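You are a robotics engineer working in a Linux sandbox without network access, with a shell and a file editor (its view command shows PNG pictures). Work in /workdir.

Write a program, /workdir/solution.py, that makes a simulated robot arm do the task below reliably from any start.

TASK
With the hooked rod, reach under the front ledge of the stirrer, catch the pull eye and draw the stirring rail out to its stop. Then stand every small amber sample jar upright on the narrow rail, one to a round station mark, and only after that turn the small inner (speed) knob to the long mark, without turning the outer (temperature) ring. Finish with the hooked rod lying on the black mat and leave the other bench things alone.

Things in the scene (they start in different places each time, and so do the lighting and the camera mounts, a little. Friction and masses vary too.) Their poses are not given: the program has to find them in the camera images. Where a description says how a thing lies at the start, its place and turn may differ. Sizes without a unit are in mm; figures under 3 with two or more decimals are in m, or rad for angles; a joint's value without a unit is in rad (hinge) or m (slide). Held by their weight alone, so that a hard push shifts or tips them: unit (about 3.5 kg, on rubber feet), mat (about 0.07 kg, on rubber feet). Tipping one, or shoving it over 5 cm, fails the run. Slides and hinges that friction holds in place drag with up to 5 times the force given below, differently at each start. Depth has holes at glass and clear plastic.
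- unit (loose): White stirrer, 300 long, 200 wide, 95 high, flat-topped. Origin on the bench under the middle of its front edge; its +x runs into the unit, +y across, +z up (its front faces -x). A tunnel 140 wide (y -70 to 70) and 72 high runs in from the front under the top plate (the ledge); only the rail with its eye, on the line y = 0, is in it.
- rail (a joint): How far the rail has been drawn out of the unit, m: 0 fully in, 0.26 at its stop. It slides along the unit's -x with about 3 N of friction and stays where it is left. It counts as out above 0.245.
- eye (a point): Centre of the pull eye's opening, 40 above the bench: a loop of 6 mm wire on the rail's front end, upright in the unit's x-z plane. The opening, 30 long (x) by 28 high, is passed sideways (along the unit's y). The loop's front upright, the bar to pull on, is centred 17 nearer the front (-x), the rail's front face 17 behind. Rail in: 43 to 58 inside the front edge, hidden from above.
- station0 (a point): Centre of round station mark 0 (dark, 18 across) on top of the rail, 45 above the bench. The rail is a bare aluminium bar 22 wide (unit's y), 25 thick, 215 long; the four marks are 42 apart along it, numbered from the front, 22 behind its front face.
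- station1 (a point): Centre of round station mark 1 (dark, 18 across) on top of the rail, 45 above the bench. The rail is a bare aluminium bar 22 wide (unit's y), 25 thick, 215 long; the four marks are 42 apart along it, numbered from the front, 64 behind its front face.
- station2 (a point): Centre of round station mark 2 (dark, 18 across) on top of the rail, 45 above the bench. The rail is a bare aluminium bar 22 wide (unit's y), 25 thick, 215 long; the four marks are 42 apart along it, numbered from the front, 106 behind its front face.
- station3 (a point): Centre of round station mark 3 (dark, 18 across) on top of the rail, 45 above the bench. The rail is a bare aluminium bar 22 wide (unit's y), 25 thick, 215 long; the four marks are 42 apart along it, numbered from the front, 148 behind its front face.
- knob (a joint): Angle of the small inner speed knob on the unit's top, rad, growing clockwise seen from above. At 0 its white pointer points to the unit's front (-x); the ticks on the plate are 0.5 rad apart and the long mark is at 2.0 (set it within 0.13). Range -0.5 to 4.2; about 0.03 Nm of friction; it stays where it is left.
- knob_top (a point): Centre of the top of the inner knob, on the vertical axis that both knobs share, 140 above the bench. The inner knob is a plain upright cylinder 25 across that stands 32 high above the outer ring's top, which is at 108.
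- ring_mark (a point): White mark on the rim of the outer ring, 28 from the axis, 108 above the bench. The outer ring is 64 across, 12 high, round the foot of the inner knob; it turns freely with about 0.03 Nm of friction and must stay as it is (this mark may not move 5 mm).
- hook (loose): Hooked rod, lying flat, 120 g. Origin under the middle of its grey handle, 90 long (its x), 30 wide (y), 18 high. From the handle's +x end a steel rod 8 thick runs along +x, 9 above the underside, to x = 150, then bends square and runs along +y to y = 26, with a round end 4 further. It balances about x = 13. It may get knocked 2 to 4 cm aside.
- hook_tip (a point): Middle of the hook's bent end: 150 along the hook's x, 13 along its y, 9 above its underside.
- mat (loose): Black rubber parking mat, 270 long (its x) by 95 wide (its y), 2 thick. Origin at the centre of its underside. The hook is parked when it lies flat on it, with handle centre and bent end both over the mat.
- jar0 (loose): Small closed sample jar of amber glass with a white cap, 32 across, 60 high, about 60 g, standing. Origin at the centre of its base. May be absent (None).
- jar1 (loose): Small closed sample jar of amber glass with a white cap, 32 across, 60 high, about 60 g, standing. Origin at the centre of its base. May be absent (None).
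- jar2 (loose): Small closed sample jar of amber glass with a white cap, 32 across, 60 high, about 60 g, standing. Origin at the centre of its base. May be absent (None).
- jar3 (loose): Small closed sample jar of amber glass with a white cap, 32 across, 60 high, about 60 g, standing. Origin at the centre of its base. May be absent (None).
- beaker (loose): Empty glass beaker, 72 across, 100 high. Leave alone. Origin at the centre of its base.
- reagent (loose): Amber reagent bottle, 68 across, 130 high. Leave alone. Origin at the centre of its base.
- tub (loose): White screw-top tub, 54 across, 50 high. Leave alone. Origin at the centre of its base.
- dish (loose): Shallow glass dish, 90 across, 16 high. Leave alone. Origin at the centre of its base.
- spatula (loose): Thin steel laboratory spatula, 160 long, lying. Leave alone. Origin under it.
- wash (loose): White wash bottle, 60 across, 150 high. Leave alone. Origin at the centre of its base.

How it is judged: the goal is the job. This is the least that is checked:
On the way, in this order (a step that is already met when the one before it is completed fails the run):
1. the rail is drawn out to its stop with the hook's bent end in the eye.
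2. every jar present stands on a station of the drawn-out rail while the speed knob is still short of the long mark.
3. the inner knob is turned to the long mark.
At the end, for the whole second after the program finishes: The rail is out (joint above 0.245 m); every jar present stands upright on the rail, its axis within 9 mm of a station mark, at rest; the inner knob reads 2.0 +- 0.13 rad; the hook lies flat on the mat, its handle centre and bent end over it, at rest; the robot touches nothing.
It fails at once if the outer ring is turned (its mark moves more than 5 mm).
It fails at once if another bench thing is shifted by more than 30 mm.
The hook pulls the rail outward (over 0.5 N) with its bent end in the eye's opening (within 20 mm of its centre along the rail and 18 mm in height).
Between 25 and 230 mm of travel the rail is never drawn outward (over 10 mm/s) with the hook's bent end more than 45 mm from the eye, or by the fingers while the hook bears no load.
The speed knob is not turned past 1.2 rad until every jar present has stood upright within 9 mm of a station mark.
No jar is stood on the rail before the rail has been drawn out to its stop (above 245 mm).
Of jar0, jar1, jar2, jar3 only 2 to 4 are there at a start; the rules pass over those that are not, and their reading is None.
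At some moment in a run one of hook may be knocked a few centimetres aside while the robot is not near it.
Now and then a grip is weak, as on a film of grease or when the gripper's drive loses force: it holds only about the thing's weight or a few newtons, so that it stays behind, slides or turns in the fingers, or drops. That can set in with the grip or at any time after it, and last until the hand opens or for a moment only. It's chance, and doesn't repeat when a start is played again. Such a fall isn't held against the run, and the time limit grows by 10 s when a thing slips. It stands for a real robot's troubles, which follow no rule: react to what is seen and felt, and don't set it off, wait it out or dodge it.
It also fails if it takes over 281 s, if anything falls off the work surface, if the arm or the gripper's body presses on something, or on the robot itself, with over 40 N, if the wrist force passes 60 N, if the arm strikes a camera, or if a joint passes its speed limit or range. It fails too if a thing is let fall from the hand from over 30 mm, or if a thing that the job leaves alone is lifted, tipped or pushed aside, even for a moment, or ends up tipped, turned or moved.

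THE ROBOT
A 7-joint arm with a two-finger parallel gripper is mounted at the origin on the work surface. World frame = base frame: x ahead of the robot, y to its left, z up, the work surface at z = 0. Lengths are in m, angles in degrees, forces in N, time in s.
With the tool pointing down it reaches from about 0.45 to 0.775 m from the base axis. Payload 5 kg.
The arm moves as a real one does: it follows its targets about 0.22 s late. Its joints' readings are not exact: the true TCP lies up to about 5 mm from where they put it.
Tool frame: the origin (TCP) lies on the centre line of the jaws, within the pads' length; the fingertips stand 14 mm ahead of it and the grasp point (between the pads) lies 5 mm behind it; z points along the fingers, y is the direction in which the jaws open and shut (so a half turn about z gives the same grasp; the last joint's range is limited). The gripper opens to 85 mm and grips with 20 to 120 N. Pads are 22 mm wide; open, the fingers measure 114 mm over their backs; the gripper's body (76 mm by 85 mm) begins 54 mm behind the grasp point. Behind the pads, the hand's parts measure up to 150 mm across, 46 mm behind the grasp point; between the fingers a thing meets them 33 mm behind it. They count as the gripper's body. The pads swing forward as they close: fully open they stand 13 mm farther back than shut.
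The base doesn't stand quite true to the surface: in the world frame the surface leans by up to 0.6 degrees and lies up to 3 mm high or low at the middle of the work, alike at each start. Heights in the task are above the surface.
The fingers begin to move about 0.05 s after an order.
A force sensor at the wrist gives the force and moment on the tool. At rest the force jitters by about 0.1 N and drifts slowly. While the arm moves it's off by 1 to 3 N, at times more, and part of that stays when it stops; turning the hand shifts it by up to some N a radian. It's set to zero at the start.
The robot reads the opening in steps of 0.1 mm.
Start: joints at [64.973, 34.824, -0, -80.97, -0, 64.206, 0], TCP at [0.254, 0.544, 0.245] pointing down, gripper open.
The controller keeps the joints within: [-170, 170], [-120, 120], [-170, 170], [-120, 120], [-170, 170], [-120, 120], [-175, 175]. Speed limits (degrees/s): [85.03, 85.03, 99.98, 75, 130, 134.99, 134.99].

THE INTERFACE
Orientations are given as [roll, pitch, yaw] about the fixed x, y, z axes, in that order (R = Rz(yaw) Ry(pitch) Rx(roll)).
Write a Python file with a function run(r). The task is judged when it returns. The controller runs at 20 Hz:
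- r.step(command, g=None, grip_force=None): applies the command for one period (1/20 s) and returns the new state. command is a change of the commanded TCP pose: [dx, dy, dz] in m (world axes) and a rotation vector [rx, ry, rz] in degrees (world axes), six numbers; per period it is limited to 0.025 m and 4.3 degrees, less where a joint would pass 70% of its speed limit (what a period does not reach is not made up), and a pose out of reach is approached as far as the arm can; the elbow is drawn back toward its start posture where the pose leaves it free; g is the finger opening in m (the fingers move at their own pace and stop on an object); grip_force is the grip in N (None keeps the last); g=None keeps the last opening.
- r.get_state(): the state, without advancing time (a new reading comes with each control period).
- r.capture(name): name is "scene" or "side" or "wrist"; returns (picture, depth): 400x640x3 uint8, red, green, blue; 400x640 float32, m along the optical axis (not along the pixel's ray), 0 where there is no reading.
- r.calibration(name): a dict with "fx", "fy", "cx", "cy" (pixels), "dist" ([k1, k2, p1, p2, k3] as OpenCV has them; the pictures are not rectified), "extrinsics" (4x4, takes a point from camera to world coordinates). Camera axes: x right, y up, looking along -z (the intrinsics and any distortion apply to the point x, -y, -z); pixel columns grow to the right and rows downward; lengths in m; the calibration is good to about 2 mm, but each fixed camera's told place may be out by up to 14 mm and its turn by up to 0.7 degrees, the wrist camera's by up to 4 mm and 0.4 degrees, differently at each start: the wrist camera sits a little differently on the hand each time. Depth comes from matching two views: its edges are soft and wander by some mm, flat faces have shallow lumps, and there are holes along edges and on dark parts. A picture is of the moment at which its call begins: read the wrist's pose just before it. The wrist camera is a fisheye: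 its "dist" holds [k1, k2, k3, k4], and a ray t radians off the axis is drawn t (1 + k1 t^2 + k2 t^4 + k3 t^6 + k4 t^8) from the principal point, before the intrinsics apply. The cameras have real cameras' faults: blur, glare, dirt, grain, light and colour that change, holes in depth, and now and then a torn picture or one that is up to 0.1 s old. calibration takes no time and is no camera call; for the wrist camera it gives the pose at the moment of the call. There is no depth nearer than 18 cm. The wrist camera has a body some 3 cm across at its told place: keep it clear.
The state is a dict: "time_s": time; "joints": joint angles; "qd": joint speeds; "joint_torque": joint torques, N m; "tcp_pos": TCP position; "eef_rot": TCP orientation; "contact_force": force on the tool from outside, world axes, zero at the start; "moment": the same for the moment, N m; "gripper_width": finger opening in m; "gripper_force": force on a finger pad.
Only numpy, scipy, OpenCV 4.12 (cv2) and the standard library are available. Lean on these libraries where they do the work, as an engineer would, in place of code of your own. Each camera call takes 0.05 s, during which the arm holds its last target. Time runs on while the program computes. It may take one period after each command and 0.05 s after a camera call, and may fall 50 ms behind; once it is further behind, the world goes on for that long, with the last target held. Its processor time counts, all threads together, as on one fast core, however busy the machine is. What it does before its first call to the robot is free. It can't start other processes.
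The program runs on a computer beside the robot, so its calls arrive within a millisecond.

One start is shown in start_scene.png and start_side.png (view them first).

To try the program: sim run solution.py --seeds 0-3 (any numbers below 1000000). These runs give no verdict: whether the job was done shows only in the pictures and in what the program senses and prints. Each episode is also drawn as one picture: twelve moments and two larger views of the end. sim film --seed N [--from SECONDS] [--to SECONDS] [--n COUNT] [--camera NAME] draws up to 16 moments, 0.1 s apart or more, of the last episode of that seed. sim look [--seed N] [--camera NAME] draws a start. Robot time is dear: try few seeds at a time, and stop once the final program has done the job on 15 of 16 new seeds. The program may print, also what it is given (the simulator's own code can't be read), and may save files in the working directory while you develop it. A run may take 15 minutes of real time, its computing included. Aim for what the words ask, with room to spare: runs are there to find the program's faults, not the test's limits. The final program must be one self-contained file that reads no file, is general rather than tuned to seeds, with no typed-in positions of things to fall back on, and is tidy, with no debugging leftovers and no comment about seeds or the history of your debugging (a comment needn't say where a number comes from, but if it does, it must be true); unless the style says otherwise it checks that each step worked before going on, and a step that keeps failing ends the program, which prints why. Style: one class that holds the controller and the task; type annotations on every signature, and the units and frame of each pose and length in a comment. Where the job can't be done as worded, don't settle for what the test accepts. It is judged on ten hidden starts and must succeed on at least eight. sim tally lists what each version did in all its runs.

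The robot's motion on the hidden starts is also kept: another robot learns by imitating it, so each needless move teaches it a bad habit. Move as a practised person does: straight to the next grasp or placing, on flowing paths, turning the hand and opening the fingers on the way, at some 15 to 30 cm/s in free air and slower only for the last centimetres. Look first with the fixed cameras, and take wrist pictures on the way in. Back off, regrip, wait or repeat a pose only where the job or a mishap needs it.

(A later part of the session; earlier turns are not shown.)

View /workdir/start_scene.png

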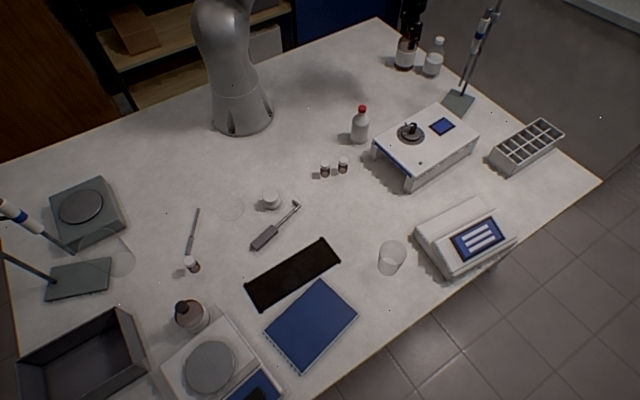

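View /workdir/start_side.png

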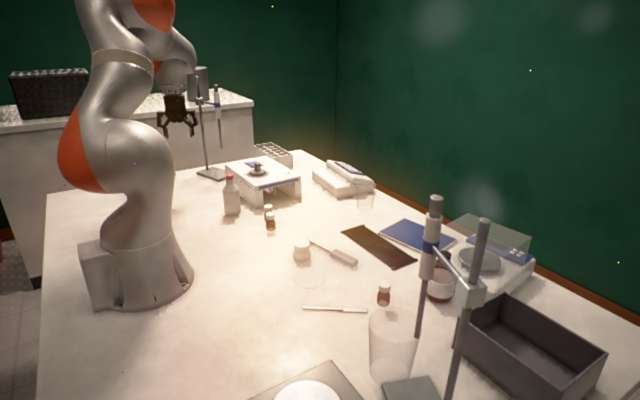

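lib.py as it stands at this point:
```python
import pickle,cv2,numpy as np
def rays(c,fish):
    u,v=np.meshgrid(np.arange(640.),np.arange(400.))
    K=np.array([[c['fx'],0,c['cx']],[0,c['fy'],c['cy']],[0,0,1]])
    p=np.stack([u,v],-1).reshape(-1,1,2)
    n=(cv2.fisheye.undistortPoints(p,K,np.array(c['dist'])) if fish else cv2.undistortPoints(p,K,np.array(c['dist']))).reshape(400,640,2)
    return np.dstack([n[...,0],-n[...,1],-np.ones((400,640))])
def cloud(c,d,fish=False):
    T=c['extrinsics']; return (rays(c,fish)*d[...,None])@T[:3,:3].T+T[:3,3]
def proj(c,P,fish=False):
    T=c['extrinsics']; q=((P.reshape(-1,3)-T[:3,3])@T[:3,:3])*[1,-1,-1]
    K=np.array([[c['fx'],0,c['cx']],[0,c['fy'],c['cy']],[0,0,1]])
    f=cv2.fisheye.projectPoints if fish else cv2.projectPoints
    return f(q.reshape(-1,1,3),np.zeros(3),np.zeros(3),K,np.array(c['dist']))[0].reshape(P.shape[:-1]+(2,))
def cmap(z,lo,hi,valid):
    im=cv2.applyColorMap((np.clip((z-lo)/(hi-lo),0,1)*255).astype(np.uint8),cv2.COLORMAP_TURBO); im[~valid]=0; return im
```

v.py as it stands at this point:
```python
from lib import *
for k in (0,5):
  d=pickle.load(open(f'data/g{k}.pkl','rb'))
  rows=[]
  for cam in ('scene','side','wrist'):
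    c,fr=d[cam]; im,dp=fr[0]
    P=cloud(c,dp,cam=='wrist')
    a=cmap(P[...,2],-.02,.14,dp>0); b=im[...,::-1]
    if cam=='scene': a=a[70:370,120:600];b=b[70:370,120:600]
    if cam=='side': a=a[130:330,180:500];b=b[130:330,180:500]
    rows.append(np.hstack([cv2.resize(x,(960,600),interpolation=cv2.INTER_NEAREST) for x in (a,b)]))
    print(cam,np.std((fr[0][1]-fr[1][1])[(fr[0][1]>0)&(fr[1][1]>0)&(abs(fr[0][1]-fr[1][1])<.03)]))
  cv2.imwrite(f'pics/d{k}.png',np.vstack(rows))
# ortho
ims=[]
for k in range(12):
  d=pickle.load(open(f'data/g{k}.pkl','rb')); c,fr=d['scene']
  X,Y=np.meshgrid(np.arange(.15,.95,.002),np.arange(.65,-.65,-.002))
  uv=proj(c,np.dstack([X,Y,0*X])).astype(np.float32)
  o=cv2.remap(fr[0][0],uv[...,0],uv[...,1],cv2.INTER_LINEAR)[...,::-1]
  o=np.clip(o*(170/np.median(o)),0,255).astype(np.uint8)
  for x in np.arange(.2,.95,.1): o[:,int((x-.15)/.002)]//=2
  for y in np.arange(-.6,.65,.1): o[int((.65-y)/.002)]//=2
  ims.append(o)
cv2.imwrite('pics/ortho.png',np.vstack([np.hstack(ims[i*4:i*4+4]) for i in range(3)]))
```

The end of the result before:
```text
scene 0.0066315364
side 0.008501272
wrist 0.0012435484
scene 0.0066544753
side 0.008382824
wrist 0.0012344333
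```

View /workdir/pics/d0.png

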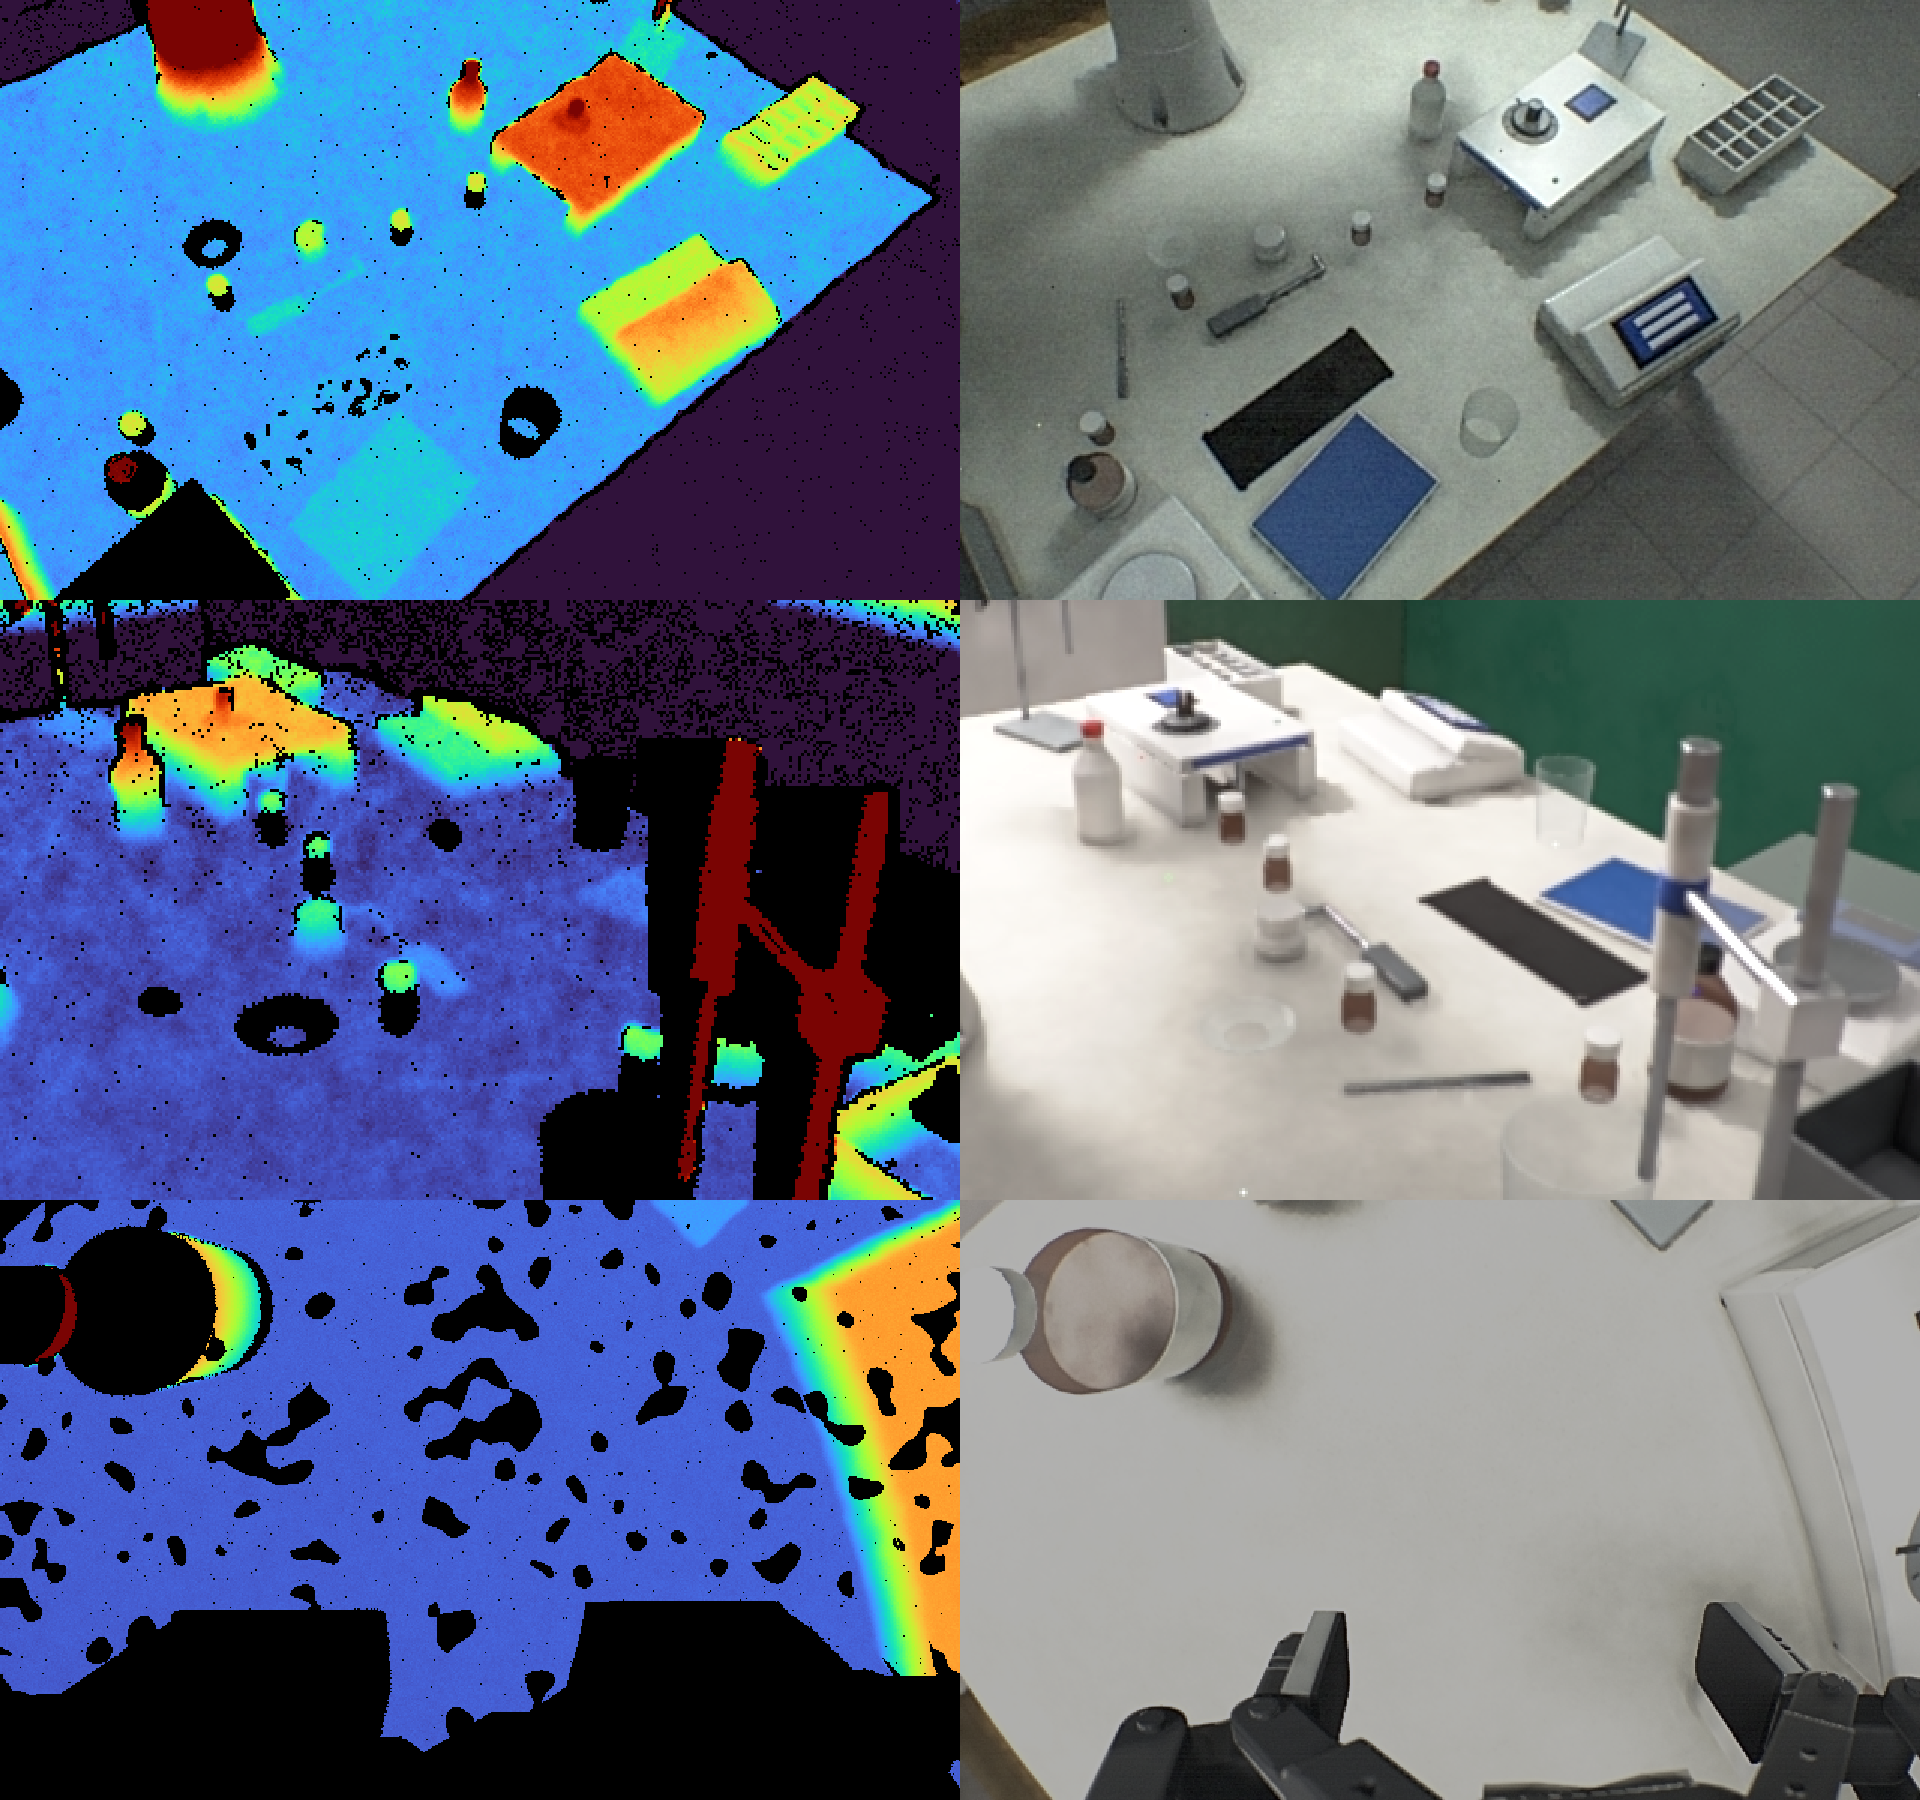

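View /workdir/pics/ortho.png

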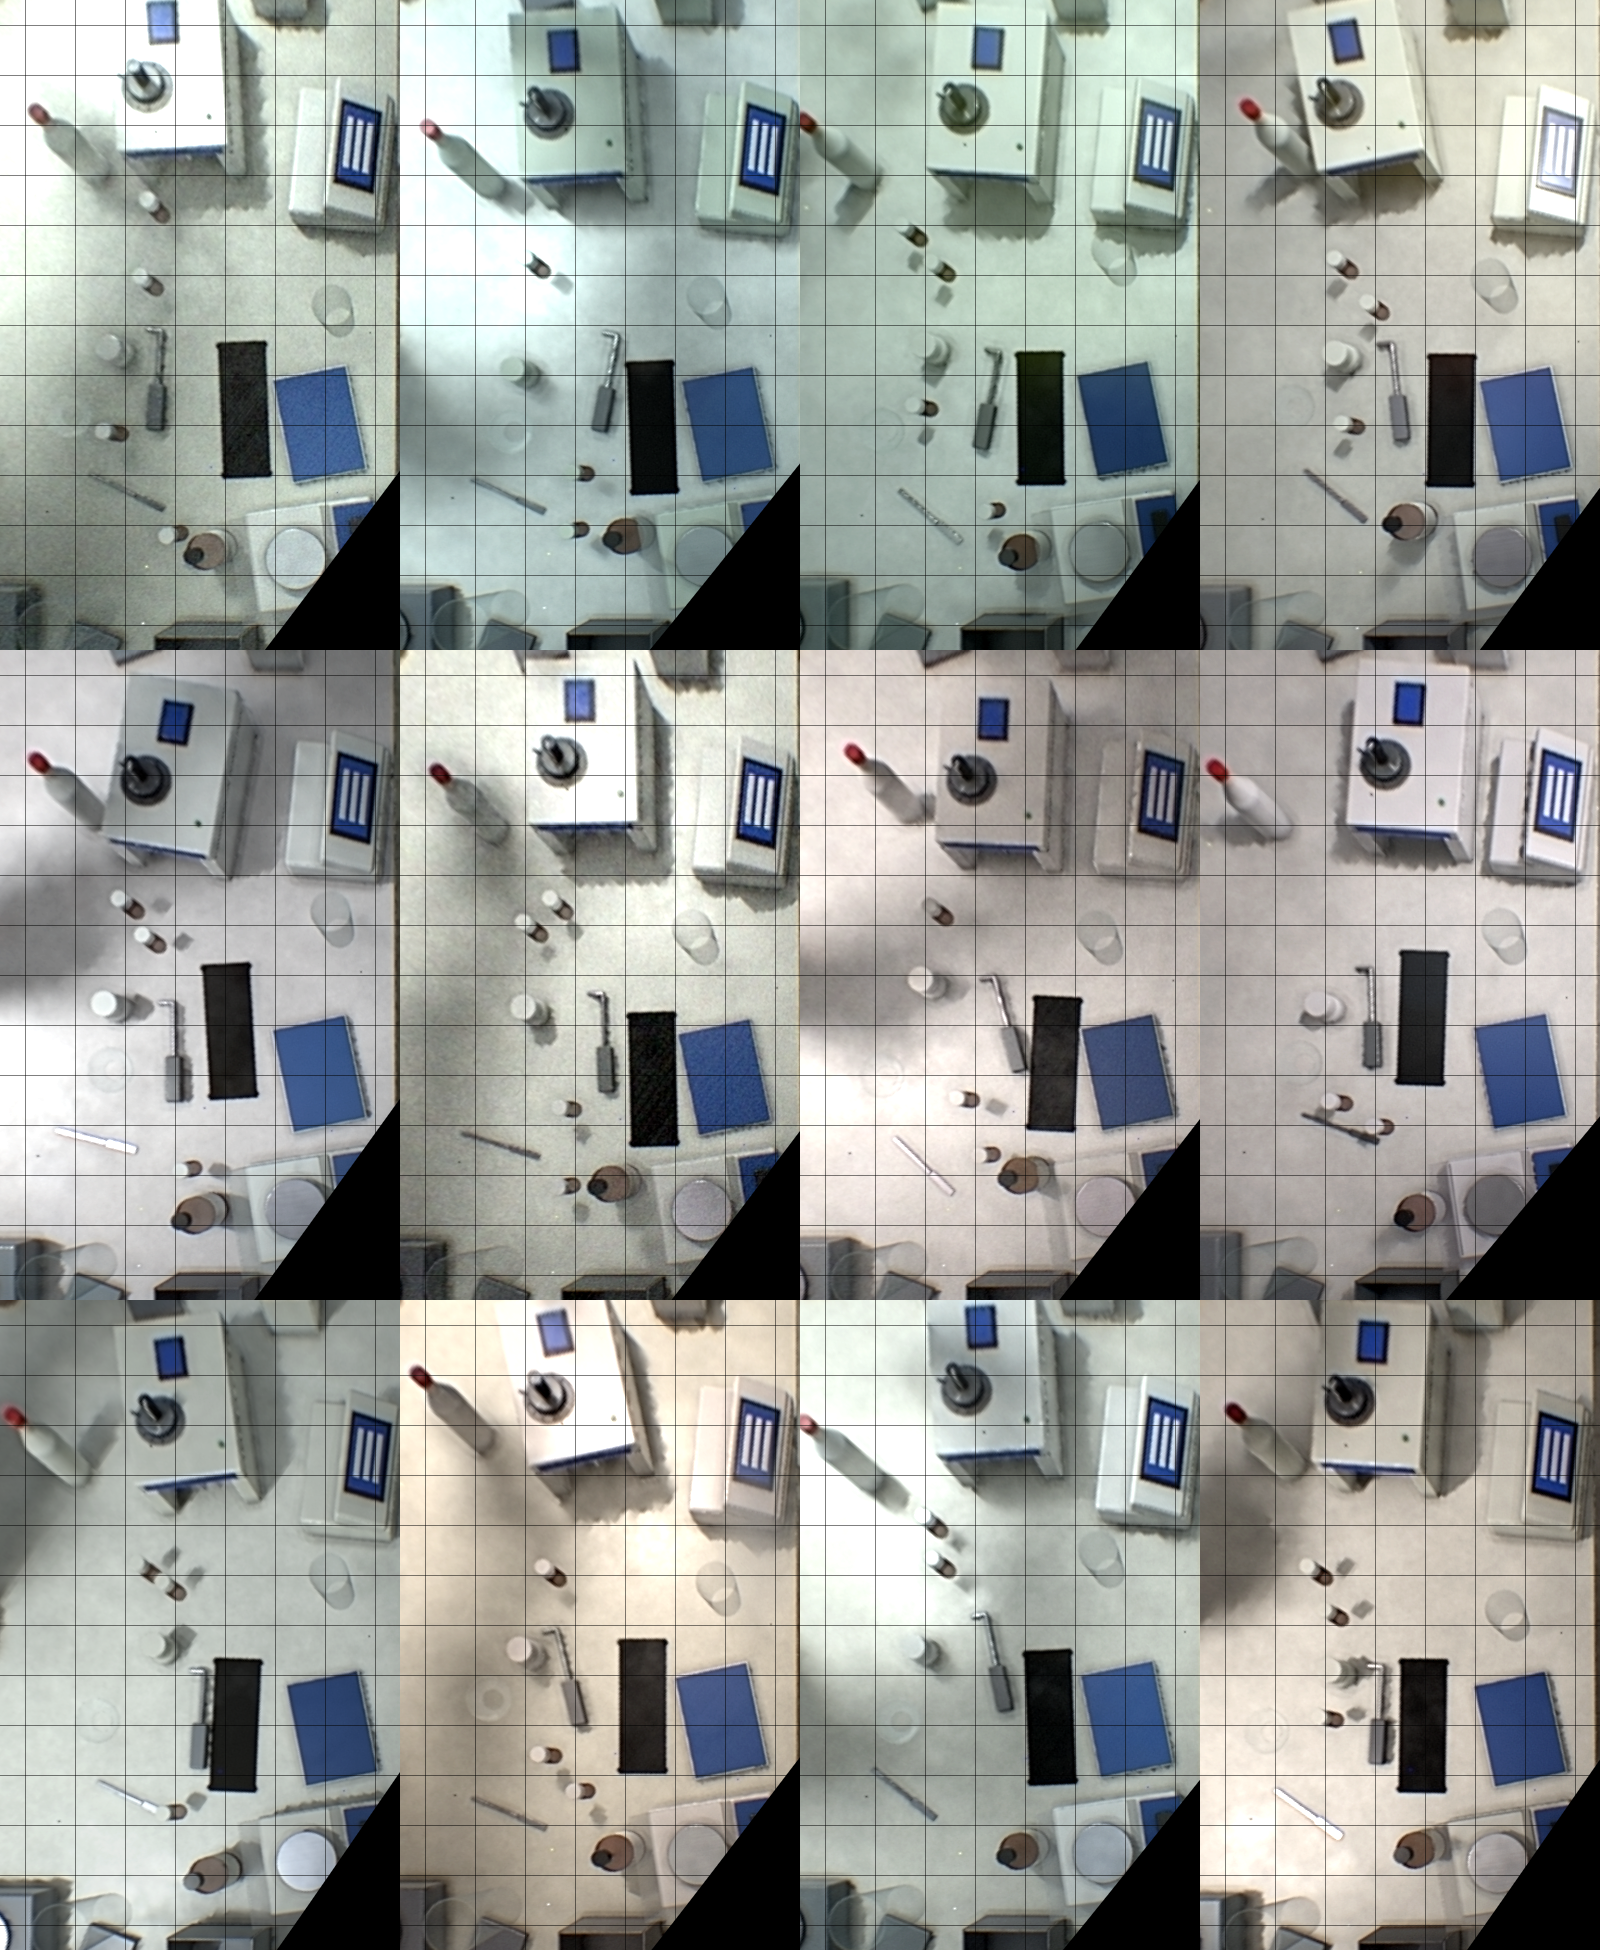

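```bash
cd /workdir; cat > ex1.py <<'E'
import numpy as np, pickle
from scipy.spatial.transform import Rotation as Ro
def run(r):
    s=r.get_state(); p=s['tcp_pos'].copy(); R=Ro.from_euler('xyz',s['eef_rot'],degrees=True)
    log=[];shots=[]
    def shot(tag):
        st=r.get_state();c=r.calibration('wrist');shots.append((tag,st,c,r.capture('wrist')))
    def go(q,yaw,T,pitch=0,g=None,every=0):
        nonlocal p,R
        q=np.array(q);R1=Ro.from_euler('xyz',[180,pitch,yaw],degrees=True);p0,R0=p.copy(),R;w=(R1*R0.inv()).as_rotvec()
        n=int(T*20)
        for i in range(1,n+13):
            u=min(i/n,1);u=u*u*(3-2*u)
            pn=p0+(q-p0)*u;Rn=Ro.from_rotvec(w*u)*R0
            st=r.step(np.r_[pn-p,(Rn*R.inv()).as_rotvec(degrees=True)],g);p,R=pn,Rn
            log.append((p.copy(),st))
            if every and i%every==0: shot('mv')
        print(q,st['tcp_pos']-q,st['eef_rot'],st['contact_force'].round(1),st['joints'].round(0))
        shot('stop')
    go([.50,.38,.26],90,2,every=6)
    go([.53,.27,.26],90,1,every=6)
    go([.52,.10,.15],90,1.5,pitch=-45)
    go([.47,.10,.15],90,1.5)
    go([.47,-.14,.16],90,1.5,every=6)
    go([.47,-.14,.09],90,1,g=.06)
    go([.47,-.14,.12],90,1,g=.032)
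    go([.47,-.14,.12],90,.5,g=0)
    pickle.dump((log,shots),open('/workdir/data/ex1.pkl','wb'))
E
time sim run ex1.py --seeds 0-0; cat > v.py <<'E'
from lib import *
log,sh=pickle.load(open('data/ex1.pkl','rb'))
for p,s in log[:56:2]: print(round(s['time_s'],2),p.round(4),s['tcp_pos'].round(4),s['contact_force'].round(1))
for p,s in log[-44:]: print(round(s['time_s'],2),s['gripper_width'],s['gripper_force'])
ims=[]
for t,s,c,(im,d) in sh:
    if t=='stop':
        P=cloud(c,d,True); ims.append(np.hstack([im[...,::-1],cmap(P[...,2],-.02,.15,d>0)]))
cv2.imwrite('pics/a.png',np.vstack(ims[:4]));cv2.imwrite('pics/b.png',np.vstack(ims[4:]))
ims=[im[...,::-1] for t,s,c,(im,d) in sh if t=='mv'][:18]
cv2.imwrite('pics/c.png',np.vstack([np.hstack(ims[i*3:i*3+3]) for i in range(5)]))
E
python3 v.py
```

View /workdir/pics/a.png

View /workdir/pics/b.png

View /workdir/pics/c.png

```text
seed 0: ran (17.57 s, 0.07 s of it while the program computed)
  peaks (forces smoothed over 0.04 s; joint_speed as a share of its limit): {'wrist_N': 1.34, 'joint_speed': 0.67}
  printed:
    [0.5  0.38 0.26] [-1.24550867e-05  7.25966215e-06 -1.18162228e-06] [1.79999723e+02 3.14109858e-04 8.99984302e+01] [-0.5 -0.2 -0.2] [ 36.  38.   1. -74.  -1.  68. -52.]
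    [0.53 0.27 0.26] [-3.94735908e-06  1.69155800e-05 -2.65074593e-07] [1.79999825e+02 1.87784993e-04 8.99999910e+01] [-0.7  0.2 -0.2] [ 27.  33.  -0. -81.   0.  66. -63.]
    [0.52 0.1  0.15] [2.01721405e-06 4.15693316e-05 1.75815507e-05] [-179.99671925  -44.98541046   89.99666581] [-0.8 -0.1  0.8] [ -26.   45.   20. -100.   38.   54. -128.]
    [0.47 0.1  0.15] [ 1.36961036e-05 -1.42728018e-05 -5.42049388e-06] [-1.79998936e+02 -1.35081516e-02  8.99989494e+01] [-0.7 -0.  -0.1] [  14.   29.   -2. -107.    2.   43.  -79.]
    [ 0.47 -0.14  0.16] [ 1.68053517e-06  2.11718256e-05 -2.02907622e-06] [1.79999725e+02 4.35906800e-04 8.99996565e+01] [-0.9  0.3 -0.2] [ -14.   29.   -3. -105.    2.   45. -108.]
    [ 0.47 -0.14  0.09] [ 5.31001788e-08 -1.44299279e-06  4.15905110e-05] [-1.79999909e+02  2.13722706e-04  9.00002152e+01] [-0.5 -0.1  0.1] [ -15.   37.   -2. -107.    2.   37. -108.]
    [ 0.47 -0.14  0.12] [ 2.19634271e-07 -2.25138360e-07 -1.84811468e-05] [1.79999798e+02 1.66000956e-04 9.00003184e+01] [-0.7 -0.  -0.3] [ -16.   33.   -1. -106.    1.   40. -107.]
    [ 0.47 -0.14  0.12] [-9.37442837e-07 -3.80013345e-06 -9.86970134e-07] [1.79999892e+02 4.11189519e-04 9.00001734e+01] [-0.7 -0.1 -0.2] [ -16.   33.   -1. -106.    1.   40. -107.]
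seed 0 drawn, picture: /workdir/pics/film_13_0.png
1 run
0.05 [0.2543 0.5434 0.2453] [0.2538 0.5437 0.2453] [-0. -0. -0.]
0.15 [0.2578 0.541  0.2456] [0.254  0.5435 0.2453] [-0.3  0.3 -0. ]
0.25 [0.2644 0.5366 0.246 ] [0.2554 0.5426 0.2454] [-0.7  0.3 -0.2]
0.4 [0.2738 0.5304 0.2465] [0.2619 0.5383 0.2458] [-0.  -0.2  0.3]
0.5 [0.2856 0.5225 0.2472] [0.2673 0.5347 0.2461] [-0.8  0.5 -0. ]
0.6 [0.2994 0.5133 0.248 ] [0.2754 0.5294 0.2466] [-1.2  0.3 -0.2]
0.75 [0.3149 0.503  0.249 ] [0.2925 0.5182 0.2476] [ 0.1 -0.9  0.4]
0.85 [0.3317 0.4919 0.25  ] [0.3032 0.5111 0.2483] [-0.6 -0.1  0. ]
0.95 [0.3494 0.4801 0.251 ] [0.3163 0.5025 0.249 ] [-1.1 -0.2 -0.5]
1.1 [0.3677 0.468  0.2521] [0.3398 0.487  0.2504] [ 1.2 -0.8 -0.3]
1.2 [0.3861 0.4557 0.2532] [0.3533 0.4779 0.2512] [-0.3  1.1 -0.5]
1.3 [0.4044 0.4436 0.2543] [0.3686 0.4678 0.2522] [-1.6  0.2 -0.2]
1.45 [0.4221 0.4318 0.2554] [0.394  0.4511 0.2537] [ 1.1 -1.5 -0.1]
1.55 [0.4389 0.4206 0.2564] [0.4077 0.4418 0.2545] [-0.9  0.8 -0.1]
1.65 [0.4544 0.4103 0.2573] [0.4224 0.4321 0.2554] [-0.3  0.9  0.3]
1.8 [0.4682 0.4011 0.2581] [0.445  0.4171 0.2567] [ 0.6 -0.6 -0.2]
1.9 [0.48   0.3933 0.2588] [0.4565 0.4093 0.2574] [-0.3  0.  -0.2]
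2.0 [0.4894 0.387  0.2594] [0.4678 0.4018 0.2581] [-0.5 -0.  -0. ]
2.15 [0.4961 0.3826 0.2598] [0.483  0.3915 0.259 ] [ 0.  -0.  -0.5]
2.25 [0.4995 0.3803 0.26  ] [0.4897 0.387  0.2594] [-0.4 -0.   0.2]
2.35 [0.5  0.38 0.26] [0.4947 0.3836 0.2597] [-0.  -0.4 -0.4]
2.5 [0.5  0.38 0.26] [0.4985 0.381  0.2599] [-0.5 -0.2 -0.3]
2.6 [0.5  0.38 0.26] [0.4994 0.3804 0.26  ] [-0.5 -0.  -0.1]
2.7 [0.5  0.38 0.26] [0.4998 0.3802 0.26  ] [-0.4  0.2 -0.3]
2.85 [0.5  0.38 0.26] [0.4999 0.38   0.26  ] [-0.6 -0.1 -0.2]
2.95 [0.5  0.38 0.26] [0.5  0.38 0.26] [-0.6  0.1 -0.3]
3.1 [0.5002 0.3792 0.26  ] [0.5  0.38 0.26] [-0.5  0.2 -0.2]
3.2 [0.5018 0.3733 0.26  ] [0.5001 0.3796 0.26  ] [-0.7  0.3 -0.2]
13.95 0.031944 0.0
14.0 0.031944 0.0
14.05 0.031944 0.0
14.1 0.031944 0.0
14.15 0.031944 0.0
14.2 0.031944 0.0
14.25 0.031944 0.0
14.3 0.031944 0.0
14.35 0.031944 0.0
14.4 0.031944 0.0
14.45 0.031944 0.0
14.5 0.031944 0.0
14.55 0.031944 0.0
14.6 0.031944 0.0
14.65 0.031944 0.0
14.7 0.031944 0.0
14.75 0.031944 0.0
14.8 0.031944 0.0
14.85 0.031944 0.0
14.9 0.031944 0.0
14.95 0.031944 0.0
15.0 0.031944 0.0
15.1 0.031944 0.0
15.15 0.026136 0.0
15.2 0.018634 0.0
15.25 0.011253 0.0
15.3 0.003751 0.0
15.35 0.000121 0.0
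15.4 0.0 0.0
15.45 0.0 0.0
15.5 0.0 0.0
15.55 0.0 0.0
15.6 0.0 0.0
15.65 0.0 0.0
15.7 0.0 0.0
15.75 0.0 0.0
15.8 0.0 0.0
15.85 0.0 0.0
15.9 0.0 0.0
15.95 0.0 0.0
16.0 0.0 0.0
16.05 0.0 0.0
16.1 0.0 0.0
16.15 0.0 0.0

real	0m38.227s
user	0m0.037s
sys	0m0.015s
```

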